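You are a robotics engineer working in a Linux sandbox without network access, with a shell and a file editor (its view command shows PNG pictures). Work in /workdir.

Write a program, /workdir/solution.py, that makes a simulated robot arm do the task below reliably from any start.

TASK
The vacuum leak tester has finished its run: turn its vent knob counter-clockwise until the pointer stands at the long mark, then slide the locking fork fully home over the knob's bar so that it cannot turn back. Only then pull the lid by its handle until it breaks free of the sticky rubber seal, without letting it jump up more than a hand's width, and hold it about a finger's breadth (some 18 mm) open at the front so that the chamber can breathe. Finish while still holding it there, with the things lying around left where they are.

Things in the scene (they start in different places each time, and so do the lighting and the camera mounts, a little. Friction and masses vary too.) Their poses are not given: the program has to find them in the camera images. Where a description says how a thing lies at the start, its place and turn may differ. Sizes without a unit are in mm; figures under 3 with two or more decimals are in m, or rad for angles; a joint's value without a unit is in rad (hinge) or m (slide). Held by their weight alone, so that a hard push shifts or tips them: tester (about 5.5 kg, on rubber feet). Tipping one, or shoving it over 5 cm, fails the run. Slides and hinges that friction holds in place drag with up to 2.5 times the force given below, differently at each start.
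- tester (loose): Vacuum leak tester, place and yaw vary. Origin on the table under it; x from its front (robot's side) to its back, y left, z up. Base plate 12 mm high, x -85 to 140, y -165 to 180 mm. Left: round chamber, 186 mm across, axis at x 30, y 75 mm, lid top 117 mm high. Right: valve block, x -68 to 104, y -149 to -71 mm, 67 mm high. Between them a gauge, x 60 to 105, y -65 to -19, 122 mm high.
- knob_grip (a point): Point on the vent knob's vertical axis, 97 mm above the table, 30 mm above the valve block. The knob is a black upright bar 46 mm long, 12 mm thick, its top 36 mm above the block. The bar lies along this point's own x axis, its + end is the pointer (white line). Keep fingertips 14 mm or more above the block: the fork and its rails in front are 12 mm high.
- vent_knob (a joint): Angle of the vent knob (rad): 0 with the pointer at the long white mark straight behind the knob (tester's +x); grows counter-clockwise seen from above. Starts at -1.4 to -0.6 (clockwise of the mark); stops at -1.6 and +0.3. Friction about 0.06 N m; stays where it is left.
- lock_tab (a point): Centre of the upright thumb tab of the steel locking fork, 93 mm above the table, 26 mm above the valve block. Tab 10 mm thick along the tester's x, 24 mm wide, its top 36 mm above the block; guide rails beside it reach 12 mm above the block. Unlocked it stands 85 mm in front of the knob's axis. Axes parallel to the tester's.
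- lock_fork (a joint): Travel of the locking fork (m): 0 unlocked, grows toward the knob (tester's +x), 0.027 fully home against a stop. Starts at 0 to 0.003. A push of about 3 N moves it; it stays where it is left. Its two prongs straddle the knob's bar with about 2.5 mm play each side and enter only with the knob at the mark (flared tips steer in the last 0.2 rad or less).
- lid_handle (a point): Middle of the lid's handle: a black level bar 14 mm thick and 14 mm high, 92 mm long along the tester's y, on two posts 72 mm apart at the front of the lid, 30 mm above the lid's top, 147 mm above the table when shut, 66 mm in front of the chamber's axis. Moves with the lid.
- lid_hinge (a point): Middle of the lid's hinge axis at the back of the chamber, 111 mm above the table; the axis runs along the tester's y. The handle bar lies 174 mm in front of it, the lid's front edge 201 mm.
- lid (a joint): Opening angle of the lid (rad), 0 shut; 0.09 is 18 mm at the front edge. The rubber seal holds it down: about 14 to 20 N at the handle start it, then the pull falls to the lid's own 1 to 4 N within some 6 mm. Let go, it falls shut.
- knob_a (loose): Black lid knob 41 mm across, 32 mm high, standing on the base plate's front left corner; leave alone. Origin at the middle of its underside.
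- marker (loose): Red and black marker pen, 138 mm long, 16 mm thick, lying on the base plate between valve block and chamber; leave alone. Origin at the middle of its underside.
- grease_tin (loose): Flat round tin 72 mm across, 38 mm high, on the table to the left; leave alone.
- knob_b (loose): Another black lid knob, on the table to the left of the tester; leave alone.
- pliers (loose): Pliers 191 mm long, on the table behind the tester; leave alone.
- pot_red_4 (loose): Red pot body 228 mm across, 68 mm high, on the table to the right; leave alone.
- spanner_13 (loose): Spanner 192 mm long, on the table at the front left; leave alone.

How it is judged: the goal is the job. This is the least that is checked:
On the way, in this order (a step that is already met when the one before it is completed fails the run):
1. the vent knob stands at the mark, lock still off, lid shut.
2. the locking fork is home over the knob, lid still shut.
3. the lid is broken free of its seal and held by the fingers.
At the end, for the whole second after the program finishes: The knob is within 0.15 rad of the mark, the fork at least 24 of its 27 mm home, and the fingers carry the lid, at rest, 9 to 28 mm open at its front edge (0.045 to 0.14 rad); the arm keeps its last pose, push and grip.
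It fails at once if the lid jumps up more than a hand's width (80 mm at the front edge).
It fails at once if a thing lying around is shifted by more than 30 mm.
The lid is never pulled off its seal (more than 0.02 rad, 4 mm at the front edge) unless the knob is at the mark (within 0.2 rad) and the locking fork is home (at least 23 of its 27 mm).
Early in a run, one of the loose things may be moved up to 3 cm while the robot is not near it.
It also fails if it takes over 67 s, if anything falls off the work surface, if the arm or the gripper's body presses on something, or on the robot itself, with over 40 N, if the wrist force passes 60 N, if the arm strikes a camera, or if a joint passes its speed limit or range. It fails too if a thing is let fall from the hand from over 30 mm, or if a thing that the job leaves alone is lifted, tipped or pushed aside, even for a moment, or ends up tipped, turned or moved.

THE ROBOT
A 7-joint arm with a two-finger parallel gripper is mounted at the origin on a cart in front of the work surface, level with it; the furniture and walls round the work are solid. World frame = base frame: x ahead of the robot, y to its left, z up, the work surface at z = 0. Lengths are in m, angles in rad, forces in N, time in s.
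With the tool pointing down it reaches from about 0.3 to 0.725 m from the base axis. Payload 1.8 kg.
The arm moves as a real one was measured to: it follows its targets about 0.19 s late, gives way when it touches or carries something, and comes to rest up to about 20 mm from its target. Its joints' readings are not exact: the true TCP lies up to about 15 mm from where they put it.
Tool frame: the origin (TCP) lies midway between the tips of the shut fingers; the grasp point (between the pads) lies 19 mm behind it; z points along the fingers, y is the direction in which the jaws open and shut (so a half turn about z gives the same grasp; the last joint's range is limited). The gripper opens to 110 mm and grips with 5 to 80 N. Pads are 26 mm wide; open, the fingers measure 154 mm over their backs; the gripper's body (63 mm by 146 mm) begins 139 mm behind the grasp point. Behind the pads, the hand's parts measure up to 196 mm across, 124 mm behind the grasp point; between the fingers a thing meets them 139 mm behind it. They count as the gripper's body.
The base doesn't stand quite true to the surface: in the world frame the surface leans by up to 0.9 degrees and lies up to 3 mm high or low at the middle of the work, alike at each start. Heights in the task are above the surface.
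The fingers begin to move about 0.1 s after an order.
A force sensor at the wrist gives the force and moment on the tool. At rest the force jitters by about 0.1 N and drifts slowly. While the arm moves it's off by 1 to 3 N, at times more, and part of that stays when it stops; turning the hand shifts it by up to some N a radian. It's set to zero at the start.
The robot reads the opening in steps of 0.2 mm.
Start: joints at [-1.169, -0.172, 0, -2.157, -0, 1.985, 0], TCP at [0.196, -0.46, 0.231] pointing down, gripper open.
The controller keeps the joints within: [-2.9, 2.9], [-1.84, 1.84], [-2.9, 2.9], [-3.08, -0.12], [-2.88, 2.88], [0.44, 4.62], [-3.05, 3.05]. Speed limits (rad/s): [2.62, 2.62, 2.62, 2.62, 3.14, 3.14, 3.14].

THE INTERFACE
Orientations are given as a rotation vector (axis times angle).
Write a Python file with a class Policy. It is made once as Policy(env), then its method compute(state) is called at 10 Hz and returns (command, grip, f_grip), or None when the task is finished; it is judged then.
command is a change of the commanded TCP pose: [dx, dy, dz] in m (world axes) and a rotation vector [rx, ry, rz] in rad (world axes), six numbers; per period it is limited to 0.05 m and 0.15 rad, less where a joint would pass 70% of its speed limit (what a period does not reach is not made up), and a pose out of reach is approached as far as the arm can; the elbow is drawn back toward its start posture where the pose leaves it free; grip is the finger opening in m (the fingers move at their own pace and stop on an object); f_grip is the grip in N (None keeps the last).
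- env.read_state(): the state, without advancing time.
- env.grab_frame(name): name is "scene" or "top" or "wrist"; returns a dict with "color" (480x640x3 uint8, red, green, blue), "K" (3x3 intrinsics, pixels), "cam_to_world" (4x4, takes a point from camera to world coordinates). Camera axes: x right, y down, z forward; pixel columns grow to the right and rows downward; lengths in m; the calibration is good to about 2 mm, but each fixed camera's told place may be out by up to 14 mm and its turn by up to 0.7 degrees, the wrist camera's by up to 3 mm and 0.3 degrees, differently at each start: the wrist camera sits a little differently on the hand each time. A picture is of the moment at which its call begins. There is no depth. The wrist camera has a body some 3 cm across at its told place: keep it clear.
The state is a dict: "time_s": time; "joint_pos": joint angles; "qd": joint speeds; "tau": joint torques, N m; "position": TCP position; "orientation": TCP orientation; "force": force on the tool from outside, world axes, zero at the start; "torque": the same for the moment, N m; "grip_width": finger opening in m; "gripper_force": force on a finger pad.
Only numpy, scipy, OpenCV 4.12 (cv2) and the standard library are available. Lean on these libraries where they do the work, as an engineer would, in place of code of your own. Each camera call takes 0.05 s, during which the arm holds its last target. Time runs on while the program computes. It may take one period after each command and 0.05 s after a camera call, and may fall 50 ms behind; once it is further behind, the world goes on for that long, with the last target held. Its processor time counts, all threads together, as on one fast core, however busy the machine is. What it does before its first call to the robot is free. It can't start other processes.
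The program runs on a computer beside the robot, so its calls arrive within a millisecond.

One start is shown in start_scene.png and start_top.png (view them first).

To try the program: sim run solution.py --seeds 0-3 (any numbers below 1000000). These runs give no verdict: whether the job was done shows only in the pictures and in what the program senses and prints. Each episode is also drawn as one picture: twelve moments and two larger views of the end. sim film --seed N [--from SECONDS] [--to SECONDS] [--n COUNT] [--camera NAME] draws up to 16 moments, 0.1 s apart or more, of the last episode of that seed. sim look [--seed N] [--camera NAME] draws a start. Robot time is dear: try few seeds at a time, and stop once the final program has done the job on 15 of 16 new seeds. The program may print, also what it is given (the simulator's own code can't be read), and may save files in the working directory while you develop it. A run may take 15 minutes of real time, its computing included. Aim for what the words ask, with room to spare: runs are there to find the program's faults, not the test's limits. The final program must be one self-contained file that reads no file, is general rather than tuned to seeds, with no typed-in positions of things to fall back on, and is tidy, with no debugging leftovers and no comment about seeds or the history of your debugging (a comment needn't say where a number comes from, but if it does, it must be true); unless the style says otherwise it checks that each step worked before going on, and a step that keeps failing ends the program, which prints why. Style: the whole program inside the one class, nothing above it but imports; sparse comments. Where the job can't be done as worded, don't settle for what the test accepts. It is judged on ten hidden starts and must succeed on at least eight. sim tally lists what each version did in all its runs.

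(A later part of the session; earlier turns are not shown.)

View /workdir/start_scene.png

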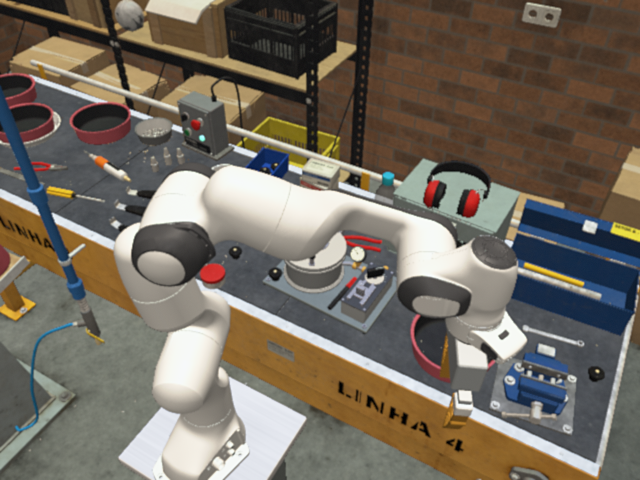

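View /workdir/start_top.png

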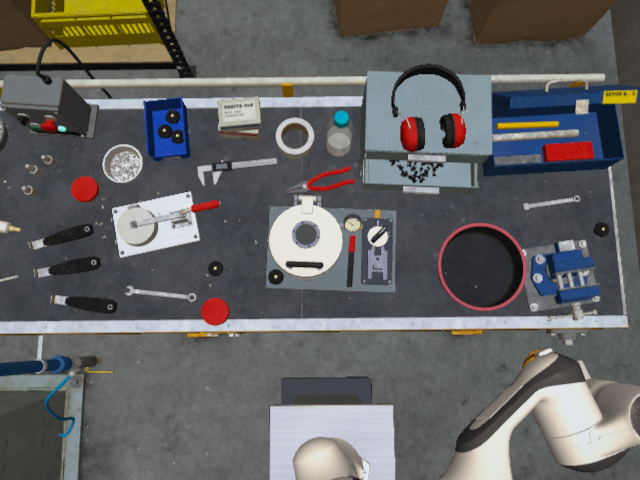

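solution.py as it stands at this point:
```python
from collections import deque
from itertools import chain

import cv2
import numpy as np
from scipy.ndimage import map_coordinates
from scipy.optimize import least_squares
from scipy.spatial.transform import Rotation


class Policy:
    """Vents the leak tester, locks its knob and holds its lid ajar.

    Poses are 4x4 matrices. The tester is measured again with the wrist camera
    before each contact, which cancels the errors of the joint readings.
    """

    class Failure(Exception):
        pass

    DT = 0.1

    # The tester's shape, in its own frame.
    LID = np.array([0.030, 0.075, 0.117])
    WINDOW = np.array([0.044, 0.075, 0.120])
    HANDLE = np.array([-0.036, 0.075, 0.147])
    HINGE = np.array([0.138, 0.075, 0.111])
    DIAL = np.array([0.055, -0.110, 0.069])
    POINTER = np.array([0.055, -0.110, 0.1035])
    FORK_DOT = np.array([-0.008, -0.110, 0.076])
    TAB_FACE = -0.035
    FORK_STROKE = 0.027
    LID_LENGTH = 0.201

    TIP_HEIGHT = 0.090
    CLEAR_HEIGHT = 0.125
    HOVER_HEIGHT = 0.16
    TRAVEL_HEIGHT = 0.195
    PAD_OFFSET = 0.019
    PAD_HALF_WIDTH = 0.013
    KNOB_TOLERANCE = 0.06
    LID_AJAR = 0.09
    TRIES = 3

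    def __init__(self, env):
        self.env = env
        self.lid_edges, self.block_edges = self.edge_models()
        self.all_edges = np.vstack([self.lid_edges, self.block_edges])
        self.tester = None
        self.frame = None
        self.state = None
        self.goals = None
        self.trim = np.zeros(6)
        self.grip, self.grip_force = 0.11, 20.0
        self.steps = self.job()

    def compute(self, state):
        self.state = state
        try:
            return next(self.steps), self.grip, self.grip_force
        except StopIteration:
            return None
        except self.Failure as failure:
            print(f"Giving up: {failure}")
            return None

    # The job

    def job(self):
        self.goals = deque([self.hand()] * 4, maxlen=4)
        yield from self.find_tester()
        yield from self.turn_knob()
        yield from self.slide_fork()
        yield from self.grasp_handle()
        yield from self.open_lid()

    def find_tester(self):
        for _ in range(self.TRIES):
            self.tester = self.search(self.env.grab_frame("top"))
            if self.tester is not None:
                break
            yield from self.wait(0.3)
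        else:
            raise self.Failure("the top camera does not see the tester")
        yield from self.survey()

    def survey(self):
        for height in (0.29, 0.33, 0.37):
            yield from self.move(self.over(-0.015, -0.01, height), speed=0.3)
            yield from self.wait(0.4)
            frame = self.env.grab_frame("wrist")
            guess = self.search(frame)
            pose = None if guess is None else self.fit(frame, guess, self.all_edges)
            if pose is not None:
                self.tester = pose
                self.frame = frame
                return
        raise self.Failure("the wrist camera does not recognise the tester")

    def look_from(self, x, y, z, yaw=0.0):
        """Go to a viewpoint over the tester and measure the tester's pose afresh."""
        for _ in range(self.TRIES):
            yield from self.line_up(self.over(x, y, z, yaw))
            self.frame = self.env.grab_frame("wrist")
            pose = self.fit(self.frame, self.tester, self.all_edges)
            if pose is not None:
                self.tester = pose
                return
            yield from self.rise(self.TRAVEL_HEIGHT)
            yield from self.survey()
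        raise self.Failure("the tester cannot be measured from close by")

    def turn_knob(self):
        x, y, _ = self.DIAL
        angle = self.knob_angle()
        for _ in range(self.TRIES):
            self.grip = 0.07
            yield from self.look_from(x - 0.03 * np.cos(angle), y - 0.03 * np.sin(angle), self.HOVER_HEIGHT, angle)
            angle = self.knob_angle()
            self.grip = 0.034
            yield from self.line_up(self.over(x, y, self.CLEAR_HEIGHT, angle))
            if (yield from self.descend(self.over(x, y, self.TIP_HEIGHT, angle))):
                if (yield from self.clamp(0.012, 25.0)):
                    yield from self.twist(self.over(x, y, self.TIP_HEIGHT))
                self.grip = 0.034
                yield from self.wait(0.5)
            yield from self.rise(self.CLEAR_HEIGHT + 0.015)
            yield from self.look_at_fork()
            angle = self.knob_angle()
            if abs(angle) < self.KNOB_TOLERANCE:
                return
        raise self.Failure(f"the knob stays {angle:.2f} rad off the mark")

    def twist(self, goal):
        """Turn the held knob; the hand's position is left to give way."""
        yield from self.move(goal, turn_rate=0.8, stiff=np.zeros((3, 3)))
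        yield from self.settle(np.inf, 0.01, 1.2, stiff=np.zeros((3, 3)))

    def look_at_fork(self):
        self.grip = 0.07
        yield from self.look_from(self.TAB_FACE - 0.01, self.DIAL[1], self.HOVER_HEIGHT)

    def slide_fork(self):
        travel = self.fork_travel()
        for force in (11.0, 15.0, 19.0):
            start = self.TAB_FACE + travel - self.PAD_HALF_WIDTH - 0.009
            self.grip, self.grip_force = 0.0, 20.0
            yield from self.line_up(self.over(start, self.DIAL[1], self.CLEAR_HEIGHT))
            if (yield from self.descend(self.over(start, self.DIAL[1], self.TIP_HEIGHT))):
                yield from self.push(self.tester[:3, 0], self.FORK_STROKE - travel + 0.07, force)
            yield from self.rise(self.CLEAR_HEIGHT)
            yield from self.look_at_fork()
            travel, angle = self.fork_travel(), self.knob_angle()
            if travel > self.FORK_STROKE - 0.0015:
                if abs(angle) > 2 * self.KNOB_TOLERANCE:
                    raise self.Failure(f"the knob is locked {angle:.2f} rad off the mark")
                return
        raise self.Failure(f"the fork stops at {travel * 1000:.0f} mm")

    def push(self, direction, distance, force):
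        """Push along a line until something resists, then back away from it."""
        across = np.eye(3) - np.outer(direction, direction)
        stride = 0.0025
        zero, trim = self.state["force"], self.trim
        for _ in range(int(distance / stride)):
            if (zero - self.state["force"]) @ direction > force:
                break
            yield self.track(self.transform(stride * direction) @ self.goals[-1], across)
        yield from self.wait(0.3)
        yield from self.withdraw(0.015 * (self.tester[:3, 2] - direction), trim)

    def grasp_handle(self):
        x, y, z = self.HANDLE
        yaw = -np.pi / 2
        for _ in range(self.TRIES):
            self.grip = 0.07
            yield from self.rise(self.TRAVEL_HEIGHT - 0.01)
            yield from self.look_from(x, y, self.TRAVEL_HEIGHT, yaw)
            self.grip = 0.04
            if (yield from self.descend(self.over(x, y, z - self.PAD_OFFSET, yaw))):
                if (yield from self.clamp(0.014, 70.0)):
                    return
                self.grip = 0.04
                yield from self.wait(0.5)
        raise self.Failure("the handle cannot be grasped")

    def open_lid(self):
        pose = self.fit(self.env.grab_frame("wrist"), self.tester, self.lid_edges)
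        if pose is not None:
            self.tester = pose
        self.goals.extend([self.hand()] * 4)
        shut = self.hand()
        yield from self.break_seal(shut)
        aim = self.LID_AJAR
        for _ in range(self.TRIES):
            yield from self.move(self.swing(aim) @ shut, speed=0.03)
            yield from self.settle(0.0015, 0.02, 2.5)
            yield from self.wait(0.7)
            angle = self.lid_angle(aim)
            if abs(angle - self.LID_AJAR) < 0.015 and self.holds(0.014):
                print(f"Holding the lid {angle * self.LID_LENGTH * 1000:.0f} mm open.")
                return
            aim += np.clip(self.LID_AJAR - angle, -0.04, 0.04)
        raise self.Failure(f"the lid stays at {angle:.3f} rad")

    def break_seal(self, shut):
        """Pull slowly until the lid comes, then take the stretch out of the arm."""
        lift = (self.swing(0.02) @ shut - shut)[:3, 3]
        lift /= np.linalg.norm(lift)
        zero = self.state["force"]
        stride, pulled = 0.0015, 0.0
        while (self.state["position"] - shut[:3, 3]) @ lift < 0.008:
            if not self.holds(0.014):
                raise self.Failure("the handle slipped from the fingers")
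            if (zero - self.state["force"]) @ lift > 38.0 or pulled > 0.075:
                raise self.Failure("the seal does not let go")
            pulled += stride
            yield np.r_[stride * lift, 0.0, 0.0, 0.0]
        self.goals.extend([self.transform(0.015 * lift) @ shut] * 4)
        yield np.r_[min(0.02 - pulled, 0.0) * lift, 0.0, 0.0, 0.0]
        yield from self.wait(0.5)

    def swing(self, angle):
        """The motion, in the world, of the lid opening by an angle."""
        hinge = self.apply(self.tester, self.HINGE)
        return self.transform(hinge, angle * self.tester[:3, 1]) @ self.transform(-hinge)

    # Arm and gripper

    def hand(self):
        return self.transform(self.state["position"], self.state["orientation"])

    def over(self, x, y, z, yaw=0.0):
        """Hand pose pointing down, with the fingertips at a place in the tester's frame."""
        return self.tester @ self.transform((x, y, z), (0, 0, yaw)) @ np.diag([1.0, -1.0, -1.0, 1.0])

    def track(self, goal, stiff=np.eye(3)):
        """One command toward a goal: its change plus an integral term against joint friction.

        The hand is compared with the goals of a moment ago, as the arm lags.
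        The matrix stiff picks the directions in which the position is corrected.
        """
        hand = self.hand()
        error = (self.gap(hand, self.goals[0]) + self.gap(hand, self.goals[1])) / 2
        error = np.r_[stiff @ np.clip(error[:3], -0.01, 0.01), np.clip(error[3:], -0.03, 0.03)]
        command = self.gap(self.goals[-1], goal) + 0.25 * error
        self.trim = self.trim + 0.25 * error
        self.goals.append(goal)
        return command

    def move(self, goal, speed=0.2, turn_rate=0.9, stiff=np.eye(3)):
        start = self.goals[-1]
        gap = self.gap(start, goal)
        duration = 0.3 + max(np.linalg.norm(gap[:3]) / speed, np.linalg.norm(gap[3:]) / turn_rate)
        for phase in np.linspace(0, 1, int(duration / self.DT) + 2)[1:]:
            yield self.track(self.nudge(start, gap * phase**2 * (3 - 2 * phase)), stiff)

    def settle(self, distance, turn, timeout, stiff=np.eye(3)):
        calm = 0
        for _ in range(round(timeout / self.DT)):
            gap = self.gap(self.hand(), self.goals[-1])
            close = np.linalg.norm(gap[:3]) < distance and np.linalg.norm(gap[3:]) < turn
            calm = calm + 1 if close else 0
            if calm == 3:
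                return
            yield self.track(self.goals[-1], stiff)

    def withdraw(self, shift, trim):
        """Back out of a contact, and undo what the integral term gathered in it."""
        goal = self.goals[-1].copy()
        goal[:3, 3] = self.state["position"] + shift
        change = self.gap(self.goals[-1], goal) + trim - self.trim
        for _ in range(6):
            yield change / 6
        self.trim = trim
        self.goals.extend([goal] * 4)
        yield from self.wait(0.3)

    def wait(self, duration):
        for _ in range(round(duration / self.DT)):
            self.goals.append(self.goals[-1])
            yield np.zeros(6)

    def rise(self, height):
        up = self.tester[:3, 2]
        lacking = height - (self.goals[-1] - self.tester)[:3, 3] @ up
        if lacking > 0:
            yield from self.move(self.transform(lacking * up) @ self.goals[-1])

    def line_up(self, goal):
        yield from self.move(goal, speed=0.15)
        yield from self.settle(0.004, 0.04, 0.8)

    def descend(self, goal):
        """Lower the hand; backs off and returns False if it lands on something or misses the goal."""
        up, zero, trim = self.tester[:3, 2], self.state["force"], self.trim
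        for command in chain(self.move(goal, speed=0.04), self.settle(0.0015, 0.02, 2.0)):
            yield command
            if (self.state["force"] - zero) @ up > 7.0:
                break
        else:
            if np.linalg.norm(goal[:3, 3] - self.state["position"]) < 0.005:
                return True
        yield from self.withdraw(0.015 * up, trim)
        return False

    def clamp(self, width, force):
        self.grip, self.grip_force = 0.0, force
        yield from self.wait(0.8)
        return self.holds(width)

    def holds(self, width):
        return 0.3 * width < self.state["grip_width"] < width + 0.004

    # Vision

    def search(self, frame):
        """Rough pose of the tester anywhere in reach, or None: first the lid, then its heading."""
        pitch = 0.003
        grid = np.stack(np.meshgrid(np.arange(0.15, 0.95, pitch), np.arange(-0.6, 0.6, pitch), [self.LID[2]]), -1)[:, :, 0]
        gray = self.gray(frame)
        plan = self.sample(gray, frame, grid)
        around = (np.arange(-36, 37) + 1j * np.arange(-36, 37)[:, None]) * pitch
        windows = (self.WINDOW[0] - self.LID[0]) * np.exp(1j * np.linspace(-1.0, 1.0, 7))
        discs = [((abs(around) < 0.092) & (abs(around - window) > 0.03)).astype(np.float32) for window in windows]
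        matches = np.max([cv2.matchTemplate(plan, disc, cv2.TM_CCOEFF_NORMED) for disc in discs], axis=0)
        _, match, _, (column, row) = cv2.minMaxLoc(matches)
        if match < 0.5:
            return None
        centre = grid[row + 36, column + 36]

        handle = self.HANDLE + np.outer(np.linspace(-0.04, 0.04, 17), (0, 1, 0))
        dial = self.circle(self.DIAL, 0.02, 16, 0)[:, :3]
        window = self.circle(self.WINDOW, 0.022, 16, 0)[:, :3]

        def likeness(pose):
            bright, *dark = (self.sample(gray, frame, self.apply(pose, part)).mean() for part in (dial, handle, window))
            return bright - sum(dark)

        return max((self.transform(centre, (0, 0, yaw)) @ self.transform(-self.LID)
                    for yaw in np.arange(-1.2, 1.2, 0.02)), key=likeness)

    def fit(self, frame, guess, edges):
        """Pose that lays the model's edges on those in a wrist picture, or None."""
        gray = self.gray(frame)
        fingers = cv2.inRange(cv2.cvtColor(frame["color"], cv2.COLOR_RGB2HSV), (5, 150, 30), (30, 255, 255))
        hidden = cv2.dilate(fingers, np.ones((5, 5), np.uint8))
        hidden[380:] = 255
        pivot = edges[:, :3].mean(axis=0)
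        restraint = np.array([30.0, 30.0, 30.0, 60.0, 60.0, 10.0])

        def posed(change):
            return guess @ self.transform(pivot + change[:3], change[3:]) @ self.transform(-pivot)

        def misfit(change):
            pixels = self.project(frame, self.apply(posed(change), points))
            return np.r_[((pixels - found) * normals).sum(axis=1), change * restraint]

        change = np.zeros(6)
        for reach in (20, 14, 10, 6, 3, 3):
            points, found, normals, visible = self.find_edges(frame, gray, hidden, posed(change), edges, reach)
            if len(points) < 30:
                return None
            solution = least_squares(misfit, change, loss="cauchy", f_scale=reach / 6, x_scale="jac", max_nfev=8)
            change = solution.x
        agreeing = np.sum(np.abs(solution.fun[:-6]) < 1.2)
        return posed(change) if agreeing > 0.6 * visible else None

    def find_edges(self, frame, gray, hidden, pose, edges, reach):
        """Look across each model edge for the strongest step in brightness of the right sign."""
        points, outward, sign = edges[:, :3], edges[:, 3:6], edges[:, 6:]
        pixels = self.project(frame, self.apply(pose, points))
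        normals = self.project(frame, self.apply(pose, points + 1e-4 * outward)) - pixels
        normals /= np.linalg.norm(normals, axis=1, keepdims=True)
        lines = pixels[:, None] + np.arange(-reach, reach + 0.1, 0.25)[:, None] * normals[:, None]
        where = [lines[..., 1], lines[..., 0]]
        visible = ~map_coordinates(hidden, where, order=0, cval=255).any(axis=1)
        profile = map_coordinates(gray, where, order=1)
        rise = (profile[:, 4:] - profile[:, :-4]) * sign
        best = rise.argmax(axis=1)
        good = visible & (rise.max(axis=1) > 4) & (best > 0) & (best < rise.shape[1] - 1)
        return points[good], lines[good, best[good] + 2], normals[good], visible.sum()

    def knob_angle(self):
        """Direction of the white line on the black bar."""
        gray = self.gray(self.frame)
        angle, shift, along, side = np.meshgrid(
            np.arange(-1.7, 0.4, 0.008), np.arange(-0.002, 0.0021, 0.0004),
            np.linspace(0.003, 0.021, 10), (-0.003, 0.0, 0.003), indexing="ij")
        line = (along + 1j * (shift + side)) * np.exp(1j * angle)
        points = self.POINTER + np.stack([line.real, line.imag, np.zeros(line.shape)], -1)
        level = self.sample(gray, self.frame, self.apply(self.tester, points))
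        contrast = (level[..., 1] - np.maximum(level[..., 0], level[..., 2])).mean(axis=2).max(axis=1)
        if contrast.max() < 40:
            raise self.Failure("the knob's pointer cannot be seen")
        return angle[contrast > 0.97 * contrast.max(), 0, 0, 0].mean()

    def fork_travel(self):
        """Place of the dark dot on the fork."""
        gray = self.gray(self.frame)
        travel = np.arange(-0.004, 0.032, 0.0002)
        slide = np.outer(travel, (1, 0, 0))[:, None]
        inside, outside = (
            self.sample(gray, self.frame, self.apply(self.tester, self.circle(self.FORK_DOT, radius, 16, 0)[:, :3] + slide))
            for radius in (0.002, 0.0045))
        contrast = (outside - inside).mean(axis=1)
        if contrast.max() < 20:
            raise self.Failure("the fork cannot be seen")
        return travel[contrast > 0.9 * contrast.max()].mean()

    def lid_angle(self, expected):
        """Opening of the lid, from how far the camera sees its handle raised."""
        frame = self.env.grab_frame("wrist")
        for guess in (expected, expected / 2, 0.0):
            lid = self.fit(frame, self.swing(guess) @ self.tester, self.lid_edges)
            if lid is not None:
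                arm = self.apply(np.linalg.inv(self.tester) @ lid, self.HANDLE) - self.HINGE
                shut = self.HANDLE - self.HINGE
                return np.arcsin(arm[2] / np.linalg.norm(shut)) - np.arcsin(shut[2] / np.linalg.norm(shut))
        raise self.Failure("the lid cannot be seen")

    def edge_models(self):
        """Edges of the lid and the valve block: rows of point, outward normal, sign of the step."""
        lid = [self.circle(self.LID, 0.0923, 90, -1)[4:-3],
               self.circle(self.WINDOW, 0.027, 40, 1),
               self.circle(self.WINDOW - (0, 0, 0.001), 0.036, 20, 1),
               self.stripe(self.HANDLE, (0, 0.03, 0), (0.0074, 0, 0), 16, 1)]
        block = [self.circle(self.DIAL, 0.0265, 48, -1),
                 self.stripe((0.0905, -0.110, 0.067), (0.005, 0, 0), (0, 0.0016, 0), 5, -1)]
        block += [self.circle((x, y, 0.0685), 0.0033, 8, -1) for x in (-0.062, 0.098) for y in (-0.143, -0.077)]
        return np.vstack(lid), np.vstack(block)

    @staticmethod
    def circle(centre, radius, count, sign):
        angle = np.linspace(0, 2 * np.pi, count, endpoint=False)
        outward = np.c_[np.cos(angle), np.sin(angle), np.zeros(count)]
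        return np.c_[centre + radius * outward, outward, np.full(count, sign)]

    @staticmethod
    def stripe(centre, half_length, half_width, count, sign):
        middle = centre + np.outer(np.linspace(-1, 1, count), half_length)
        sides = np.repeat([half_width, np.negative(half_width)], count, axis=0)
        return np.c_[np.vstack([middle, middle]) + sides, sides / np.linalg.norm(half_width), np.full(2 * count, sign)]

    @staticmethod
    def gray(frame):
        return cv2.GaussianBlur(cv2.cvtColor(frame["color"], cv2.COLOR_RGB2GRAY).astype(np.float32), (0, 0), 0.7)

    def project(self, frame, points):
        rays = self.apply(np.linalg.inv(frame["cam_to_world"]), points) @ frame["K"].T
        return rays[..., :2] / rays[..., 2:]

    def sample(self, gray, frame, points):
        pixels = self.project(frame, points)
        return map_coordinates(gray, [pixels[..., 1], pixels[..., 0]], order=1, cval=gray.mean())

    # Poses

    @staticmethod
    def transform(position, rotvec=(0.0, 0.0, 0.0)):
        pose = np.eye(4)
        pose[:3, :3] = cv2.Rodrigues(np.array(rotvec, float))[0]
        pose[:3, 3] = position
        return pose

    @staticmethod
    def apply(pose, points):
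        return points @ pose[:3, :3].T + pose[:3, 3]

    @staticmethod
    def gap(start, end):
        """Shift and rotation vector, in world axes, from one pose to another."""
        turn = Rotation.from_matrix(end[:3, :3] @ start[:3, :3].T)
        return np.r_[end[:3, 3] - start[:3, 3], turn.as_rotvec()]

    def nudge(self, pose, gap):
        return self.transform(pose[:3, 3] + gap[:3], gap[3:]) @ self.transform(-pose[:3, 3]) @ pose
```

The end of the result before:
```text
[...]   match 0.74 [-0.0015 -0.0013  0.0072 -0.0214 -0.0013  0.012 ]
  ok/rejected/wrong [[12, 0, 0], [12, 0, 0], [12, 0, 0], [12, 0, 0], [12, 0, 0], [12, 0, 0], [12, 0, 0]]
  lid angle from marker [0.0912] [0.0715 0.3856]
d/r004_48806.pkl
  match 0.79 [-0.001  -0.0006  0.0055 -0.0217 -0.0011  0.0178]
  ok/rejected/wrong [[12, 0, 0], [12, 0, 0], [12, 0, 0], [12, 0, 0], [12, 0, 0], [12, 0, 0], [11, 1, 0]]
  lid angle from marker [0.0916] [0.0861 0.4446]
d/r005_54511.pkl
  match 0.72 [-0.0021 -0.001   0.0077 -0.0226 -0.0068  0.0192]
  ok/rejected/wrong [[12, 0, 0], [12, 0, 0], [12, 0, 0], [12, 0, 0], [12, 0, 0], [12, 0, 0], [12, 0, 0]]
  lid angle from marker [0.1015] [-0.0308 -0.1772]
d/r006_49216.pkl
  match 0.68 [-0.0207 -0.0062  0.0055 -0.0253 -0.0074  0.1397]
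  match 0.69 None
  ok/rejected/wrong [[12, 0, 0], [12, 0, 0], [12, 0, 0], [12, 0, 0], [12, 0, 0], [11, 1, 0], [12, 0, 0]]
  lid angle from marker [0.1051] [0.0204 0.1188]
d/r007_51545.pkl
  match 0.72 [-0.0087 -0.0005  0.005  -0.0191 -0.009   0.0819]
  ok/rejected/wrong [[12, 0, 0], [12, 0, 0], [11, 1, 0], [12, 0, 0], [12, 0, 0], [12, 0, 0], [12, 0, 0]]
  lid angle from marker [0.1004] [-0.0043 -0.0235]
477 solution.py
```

```bash
cd /workdir; python3 - <<'E'
s=open('solution.py').read()
i=s.index("        around = (np.arange(-36");j=s.index("        centre = grid[row")
s=s[:i]+'''        slope = np.dstack(np.gradient(cv2.GaussianBlur(plan, (0, 0), 1.0)))
        slope /= np.linalg.norm(slope, axis=2, keepdims=True) + 5.0
        around = np.dstack(np.mgrid[-36:37, -36:37]) * pitch
        radius = np.linalg.norm(around, axis=2, keepdims=True)
        on_rim = np.abs(radius - self.LID_RADIUS) < 0.004
        rim = (-around / self.LID_RADIUS * on_rim / on_rim.sum()).astype(np.float32)
        _, match, _, (column, row) = cv2.minMaxLoc(cv2.matchTemplate(slope, rim, cv2.TM_CCORR))
        if match < 0.3:
            return None
'''+s[j:]
s=s.replace("self.circle(self.LID, 0.0923,","self.circle(self.LID, self.LID_RADIUS,").replace("    LID_LENGTH =","    LID_RADIUS = 0.0923\n    LID_LENGTH =")
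open('solution.py','w').write(s)
E
sed -i 's/r=mm(a);print(.*/r=mm(a);b=a.copy();cv2.circle(b,r[3],25,0,-1);print("  match %.2f next %.2f"%(r[1],b.max()),end=" ");return r/' off2.py; python3 off2.py | grep -v -e ok/ -e marker
```

```text
  match 0.73 next 0.31 [ 0.5194 -0.0423  0.      0.      0.     -0.16  ]
  match 0.66 next 0.31 [0.4713 0.0112 0.     0.     0.     0.16  ]
  match 0.73 next 0.33 [0.5192 0.0449 0.     0.     0.     0.12  ]
  match 0.79 next 0.32 [0.4569 0.1056 0.     0.     0.     0.28  ]
  match 0.77 next 0.31 [ 0.4549 -0.0228  0.      0.      0.     -0.32  ]
  match 0.76 next 0.31 [ 0.4697 -0.0056  0.      0.      0.     -0.1   ]
d/r003_53771.pkl
  match 0.68 next 0.38 [ 0.0015 -0.0013  0.0072 -0.0213 -0.0011  0.0121]
d/r004_48806.pkl
  match 0.77 next 0.32 [ 0.0021 -0.0006  0.0055 -0.0216 -0.0012 -0.0022]
d/r005_54511.pkl
  match 0.68 next 0.42 [ 0.0009 -0.001   0.0077 -0.0227 -0.0066  0.0193]
d/r006_49216.pkl
  match 0.52 next 0.35 [ 0.0003 -0.0002  0.0055 -0.0245 -0.0091  0.0197]
  match 0.53 next 0.34 [ 0.0011  0.0013  0.0058 -0.0247 -0.0109  0.017 ]
d/r007_51545.pkl
  match 0.71 next 0.40 [ 0.0003 -0.0004  0.005  -0.019  -0.0098  0.0218]
```

```bash
cd /workdir; python3 - <<'E'
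s=open('solution.py').read()
s=s.replace("if match < 0.3:","if match < 0.4:")
s=s.replace("""rad off the mark")
                return
""","""rad off the mark")
                print(f"Knob {angle:+.2f} rad from the mark, fork {travel * 1000:.1f} mm in.")
                return
""")
s=s.replace("    TIP_HEIGHT =","    # Heights of the fingertips above the table.\n    TIP_HEIGHT =").replace("    PAD_OFFSET =","\n    PAD_OFFSET =")
s=s.replace("""        self.goals.extend([self.hand()] * 4)
        shut = self.hand()
""","""        shut = self.hand()
""")
s=s.replace("first the lid, then its heading","first the lid's rim, then the heading")
open('solution.py','w').write(s)
E
sed -n 1,310p solution.py; sim run solution.py --seeds 100-107
```

```text
from collections import deque
from itertools import chain

import cv2
import numpy as np
from scipy.ndimage import map_coordinates
from scipy.optimize import least_squares
from scipy.spatial.transform import Rotation


class Policy:
    """Vents the leak tester, locks its knob and holds its lid ajar.

    Poses are 4x4 matrices. The tester is measured again with the wrist camera
    before each contact, which cancels the errors of the joint readings.
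    """

    class Failure(Exception):
        pass

    DT = 0.1

    # The tester's shape, in its own frame.
    LID = np.array([0.030, 0.075, 0.117])
    WINDOW = np.array([0.044, 0.075, 0.120])
    HANDLE = np.array([-0.036, 0.075, 0.147])
    HINGE = np.array([0.138, 0.075, 0.111])
    DIAL = np.array([0.055, -0.110, 0.069])
    POINTER = np.array([0.055, -0.110, 0.1035])
    FORK_DOT = np.array([-0.008, -0.110, 0.076])
    TAB_FACE = -0.035
    FORK_STROKE = 0.027
    LID_RADIUS = 0.0923
    LID_LENGTH = 0.201

    # Heights of the fingertips above the table.
    TIP_HEIGHT = 0.090
    CLEAR_HEIGHT = 0.125
    HOVER_HEIGHT = 0.16
    TRAVEL_HEIGHT = 0.195

    PAD_OFFSET = 0.019
    PAD_HALF_WIDTH = 0.013
    KNOB_TOLERANCE = 0.06
    LID_AJAR = 0.09
    TRIES = 3

    def __init__(self, env):
        self.env = env
        self.lid_edges, self.block_edges = self.edge_models()
        self.all_edges = np.vstack([self.lid_edges, self.block_edges])
        self.tester = None
        self.frame = None
        self.state = None
        self.goals = None
        self.trim = np.zeros(6)
        self.grip, self.grip_force = 0.11, 20.0
        self.steps = self.job()

    def compute(self, state):
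        self.state = state
        try:
            return next(self.steps), self.grip, self.grip_force
        except StopIteration:
            return None
        except self.Failure as failure:
            print(f"Giving up: {failure}")
            return None

    # The job

    def job(self):
        self.goals = deque([self.hand()] * 4, maxlen=4)
        yield from self.find_tester()
        yield from self.turn_knob()
        yield from self.slide_fork()
        yield from self.grasp_handle()
        yield from self.open_lid()

    def find_tester(self):
        for _ in range(self.TRIES):
            self.tester = self.search(self.env.grab_frame("top"))
            if self.tester is not None:
                break
            yield from self.wait(0.3)
        else:
            raise self.Failure("the top camera does not see the tester")
        yield from self.survey()

    def survey(self):
        for height in (0.29, 0.33, 0.37):
            yield from self.move(self.over(-0.015, -0.01, height), speed=0.3)
            yield from self.wait(0.4)
            frame = self.env.grab_frame("wrist")
            guess = self.search(frame)
            pose = None if guess is None else self.fit(frame, guess, self.all_edges)
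            if pose is not None:
                self.tester = pose
                self.frame = frame
                return
        raise self.Failure("the wrist camera does not recognise the tester")

    def look_from(self, x, y, z, yaw=0.0):
        """Go to a viewpoint over the tester and measure the tester's pose afresh."""
        for _ in range(self.TRIES):
            yield from self.line_up(self.over(x, y, z, yaw))
            self.frame = self.env.grab_frame("wrist")
            pose = self.fit(self.frame, self.tester, self.all_edges)
            if pose is not None:
                self.tester = pose
                return
            yield from self.rise(self.TRAVEL_HEIGHT)
            yield from self.survey()
        raise self.Failure("the tester cannot be measured from close by")

    def turn_knob(self):
        x, y, _ = self.DIAL
        angle = self.knob_angle()
        for _ in range(self.TRIES):
            self.grip = 0.07
            yield from self.look_from(x - 0.03 * np.cos(angle), y - 0.03 * np.sin(angle), self.HOVER_HEIGHT, angle)
            angle = self.knob_angle()
            self.grip = 0.034
            yield from self.line_up(self.over(x, y, self.CLEAR_HEIGHT, angle))
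            if (yield from self.descend(self.over(x, y, self.TIP_HEIGHT, angle))):
                if (yield from self.clamp(0.012, 25.0)):
                    yield from self.twist(self.over(x, y, self.TIP_HEIGHT))
                self.grip = 0.034
                yield from self.wait(0.5)
            yield from self.rise(self.CLEAR_HEIGHT + 0.015)
            yield from self.look_at_fork()
            angle = self.knob_angle()
            if abs(angle) < self.KNOB_TOLERANCE:
                return
        raise self.Failure(f"the knob stays {angle:.2f} rad off the mark")

    def twist(self, goal):
        """Turn the held knob; the hand's position is left to give way."""
        yield from self.move(goal, turn_rate=0.8, stiff=np.zeros((3, 3)))
        yield from self.settle(np.inf, 0.01, 1.2, stiff=np.zeros((3, 3)))

    def look_at_fork(self):
        self.grip = 0.07
        yield from self.look_from(self.TAB_FACE - 0.01, self.DIAL[1], self.HOVER_HEIGHT)

    def slide_fork(self):
        travel = self.fork_travel()
        for force in (11.0, 15.0, 19.0):
            start = self.TAB_FACE + travel - self.PAD_HALF_WIDTH - 0.009
            self.grip, self.grip_force = 0.0, 20.0
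            yield from self.line_up(self.over(start, self.DIAL[1], self.CLEAR_HEIGHT))
            if (yield from self.descend(self.over(start, self.DIAL[1], self.TIP_HEIGHT))):
                yield from self.push(self.tester[:3, 0], self.FORK_STROKE - travel + 0.07, force)
            yield from self.rise(self.CLEAR_HEIGHT)
            yield from self.look_at_fork()
            travel, angle = self.fork_travel(), self.knob_angle()
            if travel > self.FORK_STROKE - 0.0015:
                if abs(angle) > 2 * self.KNOB_TOLERANCE:
                    raise self.Failure(f"the knob is locked {angle:.2f} rad off the mark")
                print(f"Knob {angle:+.2f} rad from the mark, fork {travel * 1000:.1f} mm in.")
                return
        raise self.Failure(f"the fork stops at {travel * 1000:.0f} mm")

    def push(self, direction, distance, force):
        """Push along a line until something resists, then back away from it."""
        across = np.eye(3) - np.outer(direction, direction)
        stride = 0.0025
        zero, trim = self.state["force"], self.trim
        for _ in range(int(distance / stride)):
            if (zero - self.state["force"]) @ direction > force:
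                break
            yield self.track(self.transform(stride * direction) @ self.goals[-1], across)
        yield from self.wait(0.3)
        yield from self.withdraw(0.015 * (self.tester[:3, 2] - direction), trim)

    def grasp_handle(self):
        x, y, z = self.HANDLE
        yaw = -np.pi / 2
        for _ in range(self.TRIES):
            self.grip = 0.07
            yield from self.rise(self.TRAVEL_HEIGHT - 0.01)
            yield from self.look_from(x, y, self.TRAVEL_HEIGHT, yaw)
            self.grip = 0.04
            if (yield from self.descend(self.over(x, y, z - self.PAD_OFFSET, yaw))):
                if (yield from self.clamp(0.014, 70.0)):
                    return
                self.grip = 0.04
                yield from self.wait(0.5)
        raise self.Failure("the handle cannot be grasped")

    def open_lid(self):
        pose = self.fit(self.env.grab_frame("wrist"), self.tester, self.lid_edges)
        if pose is not None:
            self.tester = pose
        shut = self.hand()
        yield from self.break_seal(shut)
        aim = self.LID_AJAR
        for _ in range(self.TRIES):
            yield from self.move(self.swing(aim) @ shut, speed=0.03)
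            yield from self.settle(0.0015, 0.02, 2.5)
            yield from self.wait(0.7)
            angle = self.lid_angle(aim)
            if abs(angle - self.LID_AJAR) < 0.015 and self.holds(0.014):
                print(f"Holding the lid {angle * self.LID_LENGTH * 1000:.0f} mm open.")
                return
            aim += np.clip(self.LID_AJAR - angle, -0.04, 0.04)
        raise self.Failure(f"the lid stays at {angle:.3f} rad")

    def break_seal(self, shut):
        """Pull slowly until the lid comes, then take the stretch out of the arm."""
        lift = (self.swing(0.02) @ shut - shut)[:3, 3]
        lift /= np.linalg.norm(lift)
        zero = self.state["force"]
        stride, pulled = 0.0015, 0.0
        while (self.state["position"] - shut[:3, 3]) @ lift < 0.008:
            if not self.holds(0.014):
                raise self.Failure("the handle slipped from the fingers")
            if (zero - self.state["force"]) @ lift > 38.0 or pulled > 0.075:
                raise self.Failure("the seal does not let go")
            pulled += stride
            yield np.r_[stride * lift, 0.0, 0.0, 0.0]
        self.goals.extend([self.transform(0.015 * lift) @ shut] * 4)
        yield np.r_[min(0.02 - pulled, 0.0) * lift, 0.0, 0.0, 0.0]
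        yield from self.wait(0.5)

    def swing(self, angle):
        """The motion, in the world, of the lid opening by an angle."""
        hinge = self.apply(self.tester, self.HINGE)
        return self.transform(hinge, angle * self.tester[:3, 1]) @ self.transform(-hinge)

    # Arm and gripper

    def hand(self):
        return self.transform(self.state["position"], self.state["orientation"])

    def over(self, x, y, z, yaw=0.0):
        """Hand pose pointing down, with the fingertips at a place in the tester's frame."""
        return self.tester @ self.transform((x, y, z), (0, 0, yaw)) @ np.diag([1.0, -1.0, -1.0, 1.0])

    def track(self, goal, stiff=np.eye(3)):
        """One command toward a goal: its change plus an integral term against joint friction.

        The hand is compared with the goals of a moment ago, as the arm lags.
        The matrix stiff picks the directions in which the position is corrected.
        """
        hand = self.hand()
        error = (self.gap(hand, self.goals[0]) + self.gap(hand, self.goals[1])) / 2
        error = np.r_[stiff @ np.clip(error[:3], -0.01, 0.01), np.clip(error[3:], -0.03, 0.03)]
        command = self.gap(self.goals[-1], goal) + 0.25 * error
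        self.trim = self.trim + 0.25 * error
        self.goals.append(goal)
        return command

    def move(self, goal, speed=0.2, turn_rate=0.9, stiff=np.eye(3)):
        start = self.goals[-1]
        gap = self.gap(start, goal)
        duration = 0.3 + max(np.linalg.norm(gap[:3]) / speed, np.linalg.norm(gap[3:]) / turn_rate)
        for phase in np.linspace(0, 1, int(duration / self.DT) + 2)[1:]:
            yield self.track(self.nudge(start, gap * phase**2 * (3 - 2 * phase)), stiff)

    def settle(self, distance, turn, timeout, stiff=np.eye(3)):
        calm = 0
        for _ in range(round(timeout / self.DT)):
            gap = self.gap(self.hand(), self.goals[-1])
            close = np.linalg.norm(gap[:3]) < distance and np.linalg.norm(gap[3:]) < turn
            calm = calm + 1 if close else 0
            if calm == 3:
                return
            yield self.track(self.goals[-1], stiff)

    def withdraw(self, shift, trim):
        """Back out of a contact, and undo what the integral term gathered in it."""
        goal = self.goals[-1].copy()
        goal[:3, 3] = self.state["position"] + shift
        change = self.gap(self.goals[-1], goal) + trim - self.trim
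        for _ in range(6):
            yield change / 6
        self.trim = trim
        self.goals.extend([goal] * 4)
        yield from self.wait(0.3)

    def wait(self, duration):
        for _ in range(round(duration / self.DT)):
            self.goals.append(self.goals[-1])
            yield np.zeros(6)

    def rise(self, height):
        up = self.tester[:3, 2]
        lacking = height - (self.goals[-1] - self.tester)[:3, 3] @ up
        if lacking > 0:
            yield from self.move(self.transform(lacking * up) @ self.goals[-1])

    def line_up(self, goal):
        yield from self.move(goal, speed=0.15)
        yield from self.settle(0.004, 0.04, 0.8)

    def descend(self, goal):
        """Lower the hand; backs off and returns False if it lands on something or misses the goal."""
        up, zero, trim = self.tester[:3, 2], self.state["force"], self.trim
        for command in chain(self.move(goal, speed=0.04), self.settle(0.0015, 0.02, 2.0)):
            yield command
            if (self.state["force"] - zero) @ up > 7.0:
                break
        else:
            if np.linalg.norm(goal[:3, 3] - self.state["position"]) < 0.005:
                return True
        yield from self.withdraw(0.015 * up, trim)
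        return False

    def clamp(self, width, force):
seed 100: ran (38.75 s, 0.05 s of it while the program computed)
  peaks (forces smoothed over 0.04 s; joint_speed as a share of its limit): {'wrist_N': 20.05, 'joint_speed': 0.41}
  printed:
    Knob -0.01 rad from the mark, fork 27.1 mm in.
    Holding the lid 18 mm open.
seed 101: ran (36.57 s, 0.07 s of it while the program computed)
  peaks (forces smoothed over 0.04 s; joint_speed as a share of its limit): {'wrist_N': 21.06, 'joint_speed': 0.4}
  printed:
    Knob +0.01 rad from the mark, fork 26.9 mm in.
    Holding the lid 18 mm open.
seed 102: ran (37.96 s, 0.06 s of it while the program computed)
  peaks (forces smoothed over 0.04 s; joint_speed as a share of its limit): {'wrist_N': 19.19, 'joint_speed': 0.41}
  printed:
    Knob -0.00 rad from the mark, fork 27.0 mm in.
    Holding the lid 19 mm open.
seed 103: ran (39.85 s, 0.05 s of it while the program computed)
  peaks (forces smoothed over 0.04 s; joint_speed as a share of its limit): {'wrist_N': 21.42, 'joint_speed': 0.41}
  printed:
    Knob -0.00 rad from the mark, fork 27.1 mm in.
    Holding the lid 17 mm open.
seed 104: ran (38.25 s, 0.05 s of it while the program computed)
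  peaks (forces smoothed over 0.04 s; joint_speed as a share of its limit): {'wrist_N': 20.83, 'joint_speed': 0.41}
  printed:
    Knob +0.00 rad from the mark, fork 27.1 mm in.
    Holding the lid 17 mm open.
seed 105: ran (37.55 s, 0.05 s of it while the program computed)
  peaks (forces smoothed over 0.04 s; joint_speed as a share of its limit): {'wrist_N': 21.5, 'joint_speed': 0.41}
  printed:
    Knob -0.01 rad from the mark, fork 27.1 mm in.
    Holding the lid 18 mm open.
seed 106: ran (37.5 s)
  peaks (forces smoothed over 0.04 s; joint_speed as a share of its limit): {'wrist_N': 22.6, 'joint_speed': 0.41}
  printed:
    Knob -0.01 rad from the mark, fork 27.1 mm in.
    Holding the lid 17 mm open.
seed 107: ran (38.96 s, 0.06 s of it while the program computed)
  peaks (forces smoothed over 0.04 s; joint_speed as a share of its limit): {'wrist_N': 20.48, 'joint_speed': 0.41}
  printed:
    Knob +0.00 rad from the mark, fork 27.0 mm in.
    Holding the lid 18 mm open.
seed 100 drawn, picture: /workdir/pics/film_16_100.png
seed 101 drawn, picture: /workdir/pics/film_16_101.png
seed 102 drawn, picture: /workdir/pics/film_16_102.png
seed 103 drawn, picture: /workdir/pics/film_16_103.png
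seed 104 drawn, picture: /workdir/pics/film_16_104.png
seed 105 drawn, picture: /workdir/pics/film_16_105.png
seed 106 drawn, picture: /workdir/pics/film_16_106.png
seed 107 drawn, picture: /workdir/pics/film_16_107.png
8 run
```

```bash
cd /workdir; sim run solution.py --seeds 108-115 | grep -v drawn; sim tally; python3 -c "
import cv2,glob,numpy as np
f=sorted(glob.glob('pics/film_*_1[01][0-9].png'),key=lambda n:n[-7:]);print(len(f))
t=[cv2.resize(cv2.imread(n)[675:],(660,248),interpolation=cv2.INTER_AREA) for n in f]
t+=[t[0]*0]*(-len(t)%3)
cv2.imwrite('m.png',np.vstack([np.hstack(t[i:i+3]) for i in range(0,len(t),3)]))"; sim film --seed 106 --from 30 --to 37.5 --n 12 --camera wrist
```

View /workdir/m.png

```text
seed 108: ran (37.65 s, 0.05 s of it while the program computed)
  peaks (forces smoothed over 0.04 s; joint_speed as a share of its limit): {'wrist_N': 20.46, 'joint_speed': 0.41}
  printed:
    Knob -0.01 rad from the mark, fork 27.0 mm in.
    Holding the lid 18 mm open.
seed 109: ran (36.3 s)
  peaks (forces smoothed over 0.04 s; joint_speed as a share of its limit): {'wrist_N': 20.74, 'joint_speed': 0.4}
  printed:
    Knob -0.01 rad from the mark, fork 27.0 mm in.
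    Holding the lid 18 mm open.
seed 110: ran (38.65 s, 0.05 s of it while the program computed)
  peaks (forces smoothed over 0.04 s; joint_speed as a share of its limit): {'wrist_N': 19.51, 'joint_speed': 0.41}
  printed:
    Knob -0.00 rad from the mark, fork 27.0 mm in.
    Holding the lid 18 mm open.
seed 111: ran (37.8 s)
  peaks (forces smoothed over 0.04 s; joint_speed as a share of its limit): {'wrist_N': 19.16, 'joint_speed': 0.4}
  printed:
    Knob -0.00 rad from the mark, fork 27.0 mm in.
    Holding the lid 18 mm open.
seed 112: ran (37.75 s, 0.05 s of it while the program computed)
  peaks (forces smoothed over 0.04 s; joint_speed as a share of its limit): {'wrist_N': 20.71, 'joint_speed': 0.41}
  printed:
    Knob -0.00 rad from the mark, fork 27.0 mm in.
    Holding the lid 18 mm open.
seed 113: ran (38.3 s)
  peaks (forces smoothed over 0.04 s; joint_speed as a share of its limit): {'wrist_N': 20.98, 'joint_speed': 0.41}
  printed:
    Knob -0.01 rad from the mark, fork 27.0 mm in.
    Holding the lid 17 mm open.
seed 114: ran (37.55 s, 0.05 s of it while the program computed)
  peaks (forces smoothed over 0.04 s; joint_speed as a share of its limit): {'wrist_N': 20.1, 'joint_speed': 0.41}
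  printed:
    Knob -0.01 rad from the mark, fork 27.0 mm in.
    Holding the lid 18 mm open.
seed 115: ran (39.15 s, 0.05 s of it while the program computed)
  peaks (forces smoothed over 0.04 s; joint_speed as a share of its limit): {'wrist_N': 19.3, 'joint_speed': 0.41}
  printed:
    Knob -0.01 rad from the mark, fork 27.1 mm in.
    Holding the lid 19 mm open.
8 run
version 1, e0.py: 1 runs, on seeds 1; peak wrist force 0 N, highest fall 0 mm, largest shift of a thing to be left alone 0 mm
version 2, e1.py: 1 runs, on seeds 1; peak wrist force 1 N, highest fall 0 mm, largest shift of a thing to be left alone 0 mm
version 3, dev.py: 1 runs, on seeds 1; peak wrist force 11 N, highest fall 0 mm, largest shift of a thing to be left alone 0 mm
version 4, dev.py: 1 runs, on seeds 1; peak wrist force 20 N, highest fall 0 mm, largest shift of a thing to be left alone 0 mm
version 5, dev.py: 4 runs, on seeds 2-5; peak wrist force 22 N, highest fall 0 mm, largest shift of a thing to be left alone 0 mm
version 6, solution.py as it stands: 16 runs, on seeds 100-115; peak wrist force 23 N, highest fall 0 mm, largest shift of a thing to be left alone 0 mm
16
picture: /workdir/pics/part_0_106.png
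```

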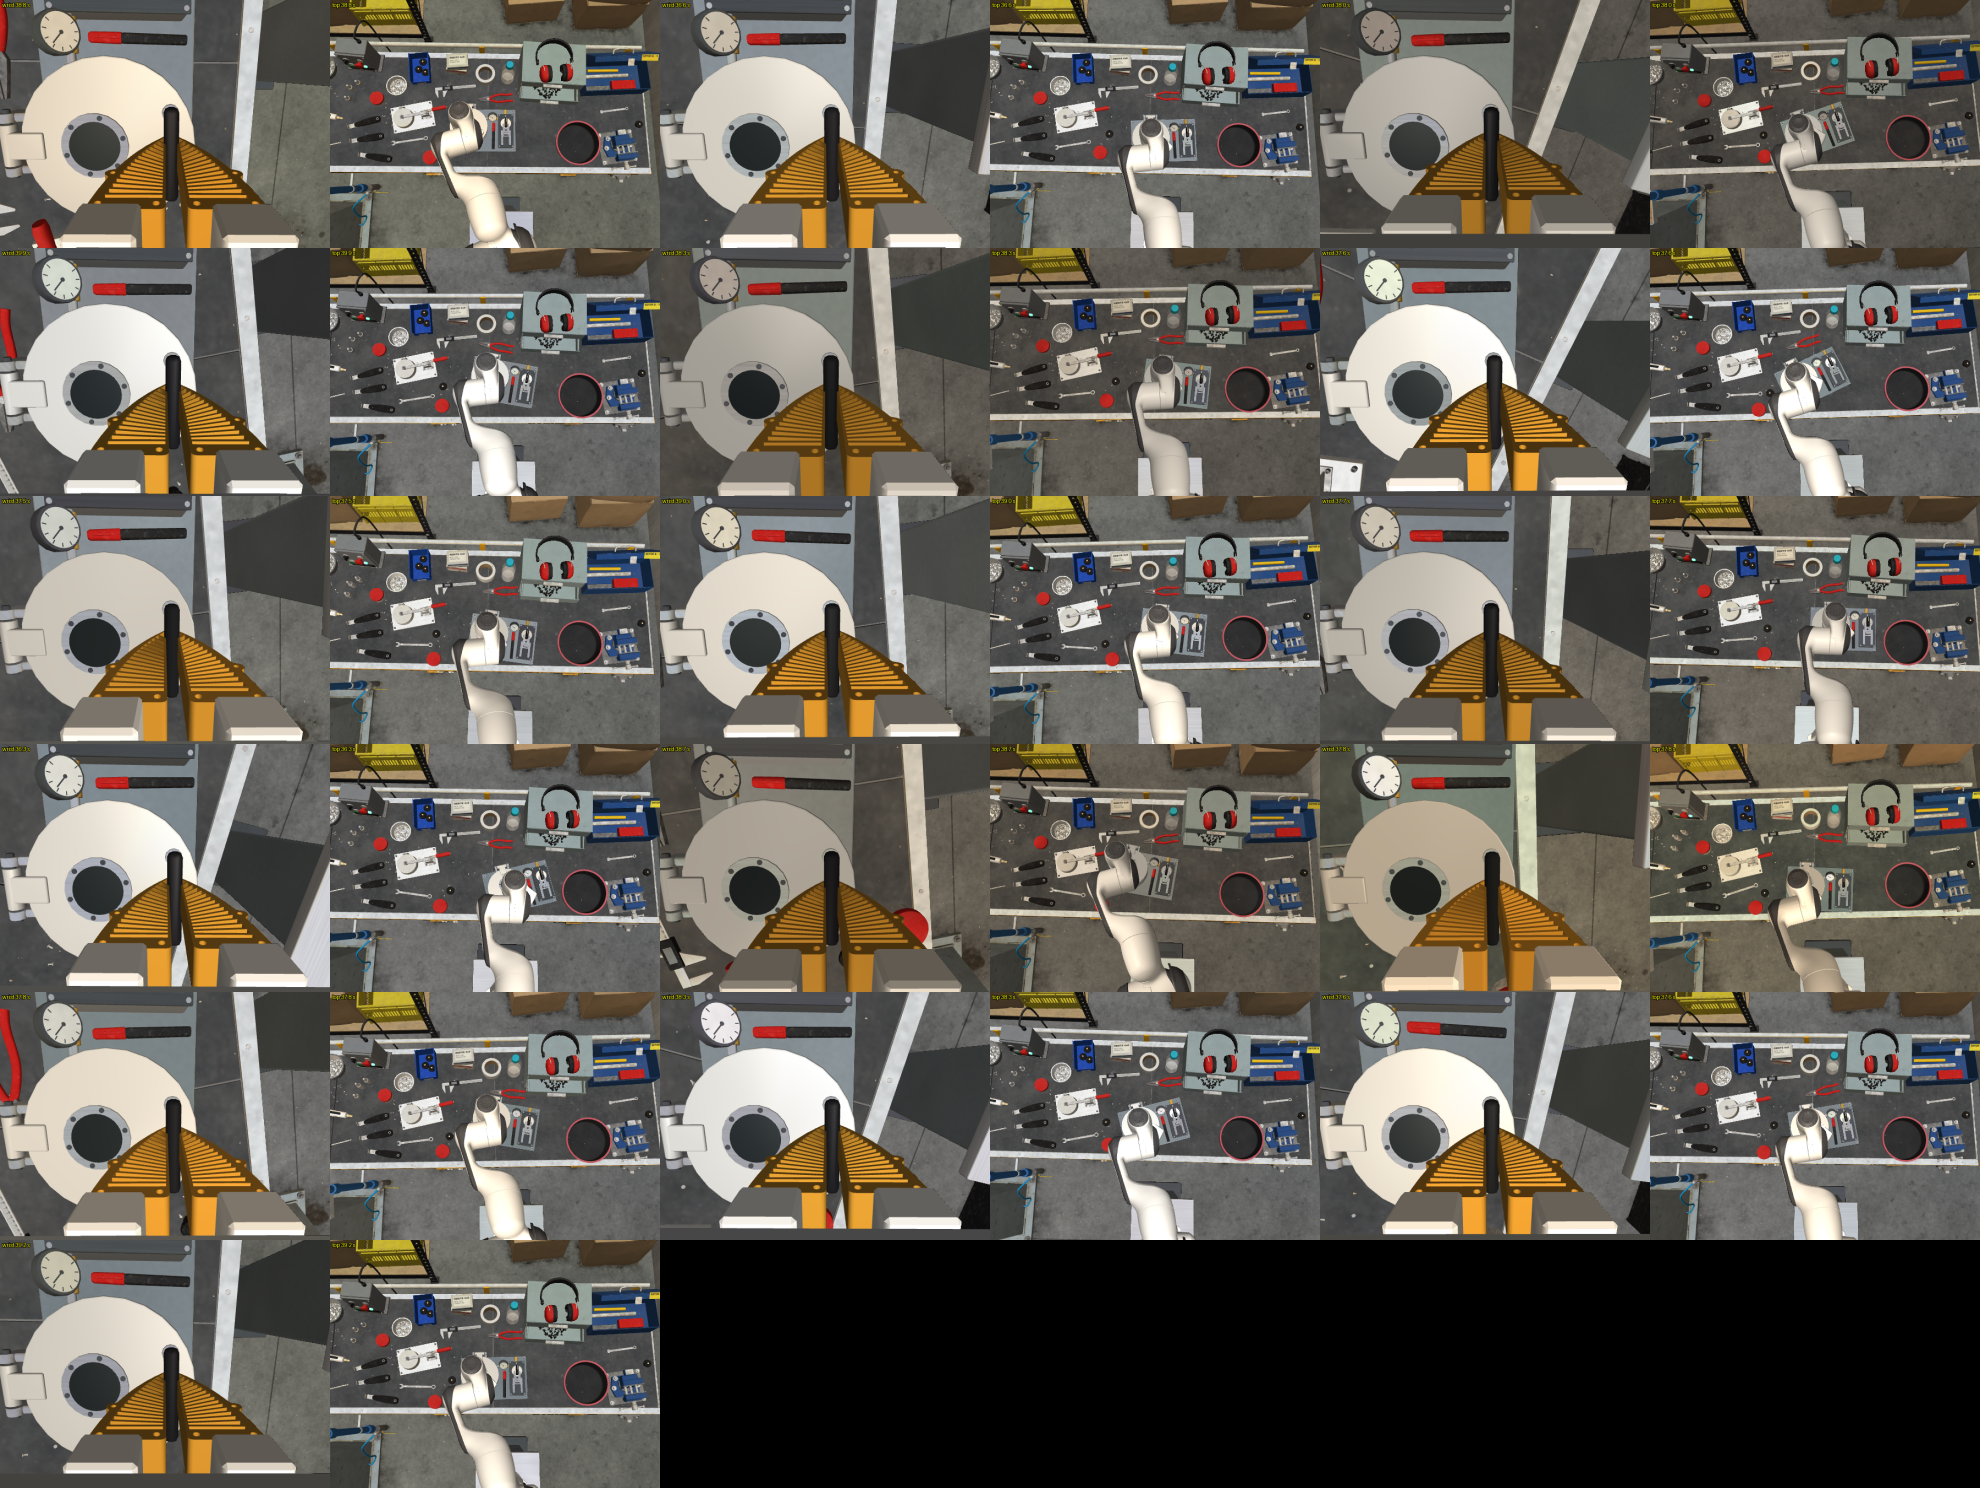

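View /workdir/pics/part_0_106.png

```bash
cd /workdir; rm -rf d dev.py wrap.txt e0.py e1.py meas*.py off*.py show.py summ.py o.txt m.png m2.png __pycache__; ls
```

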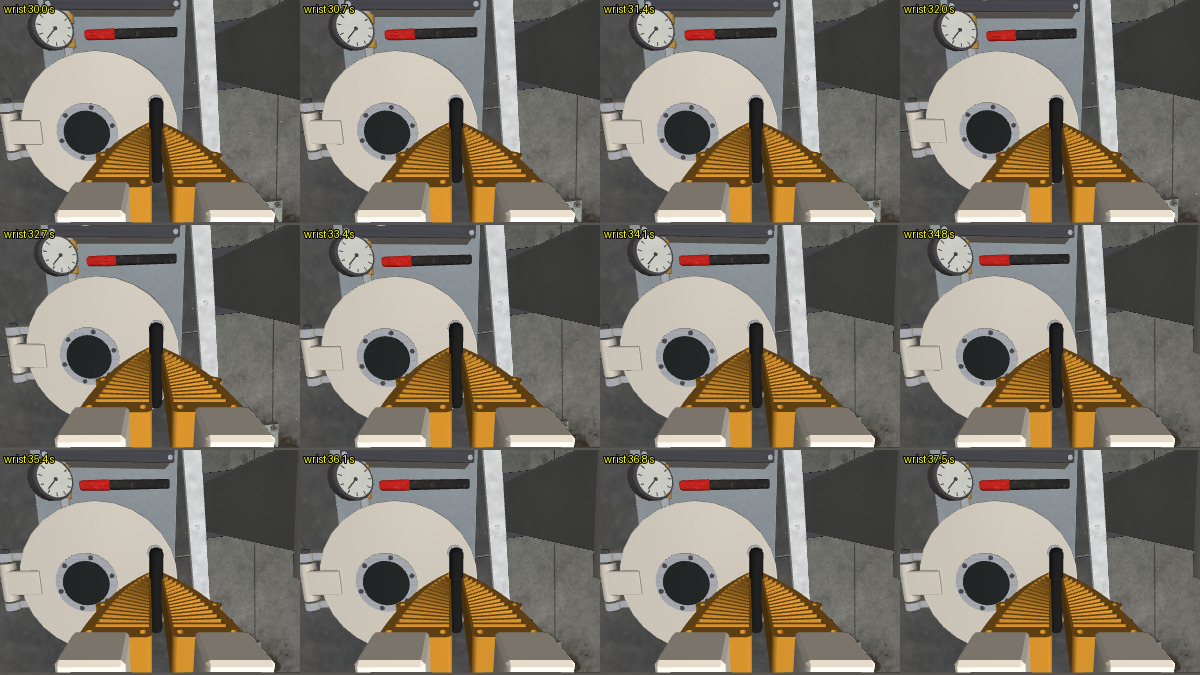

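```text
pics
solution.py
start_scene.png
start_top.png
```

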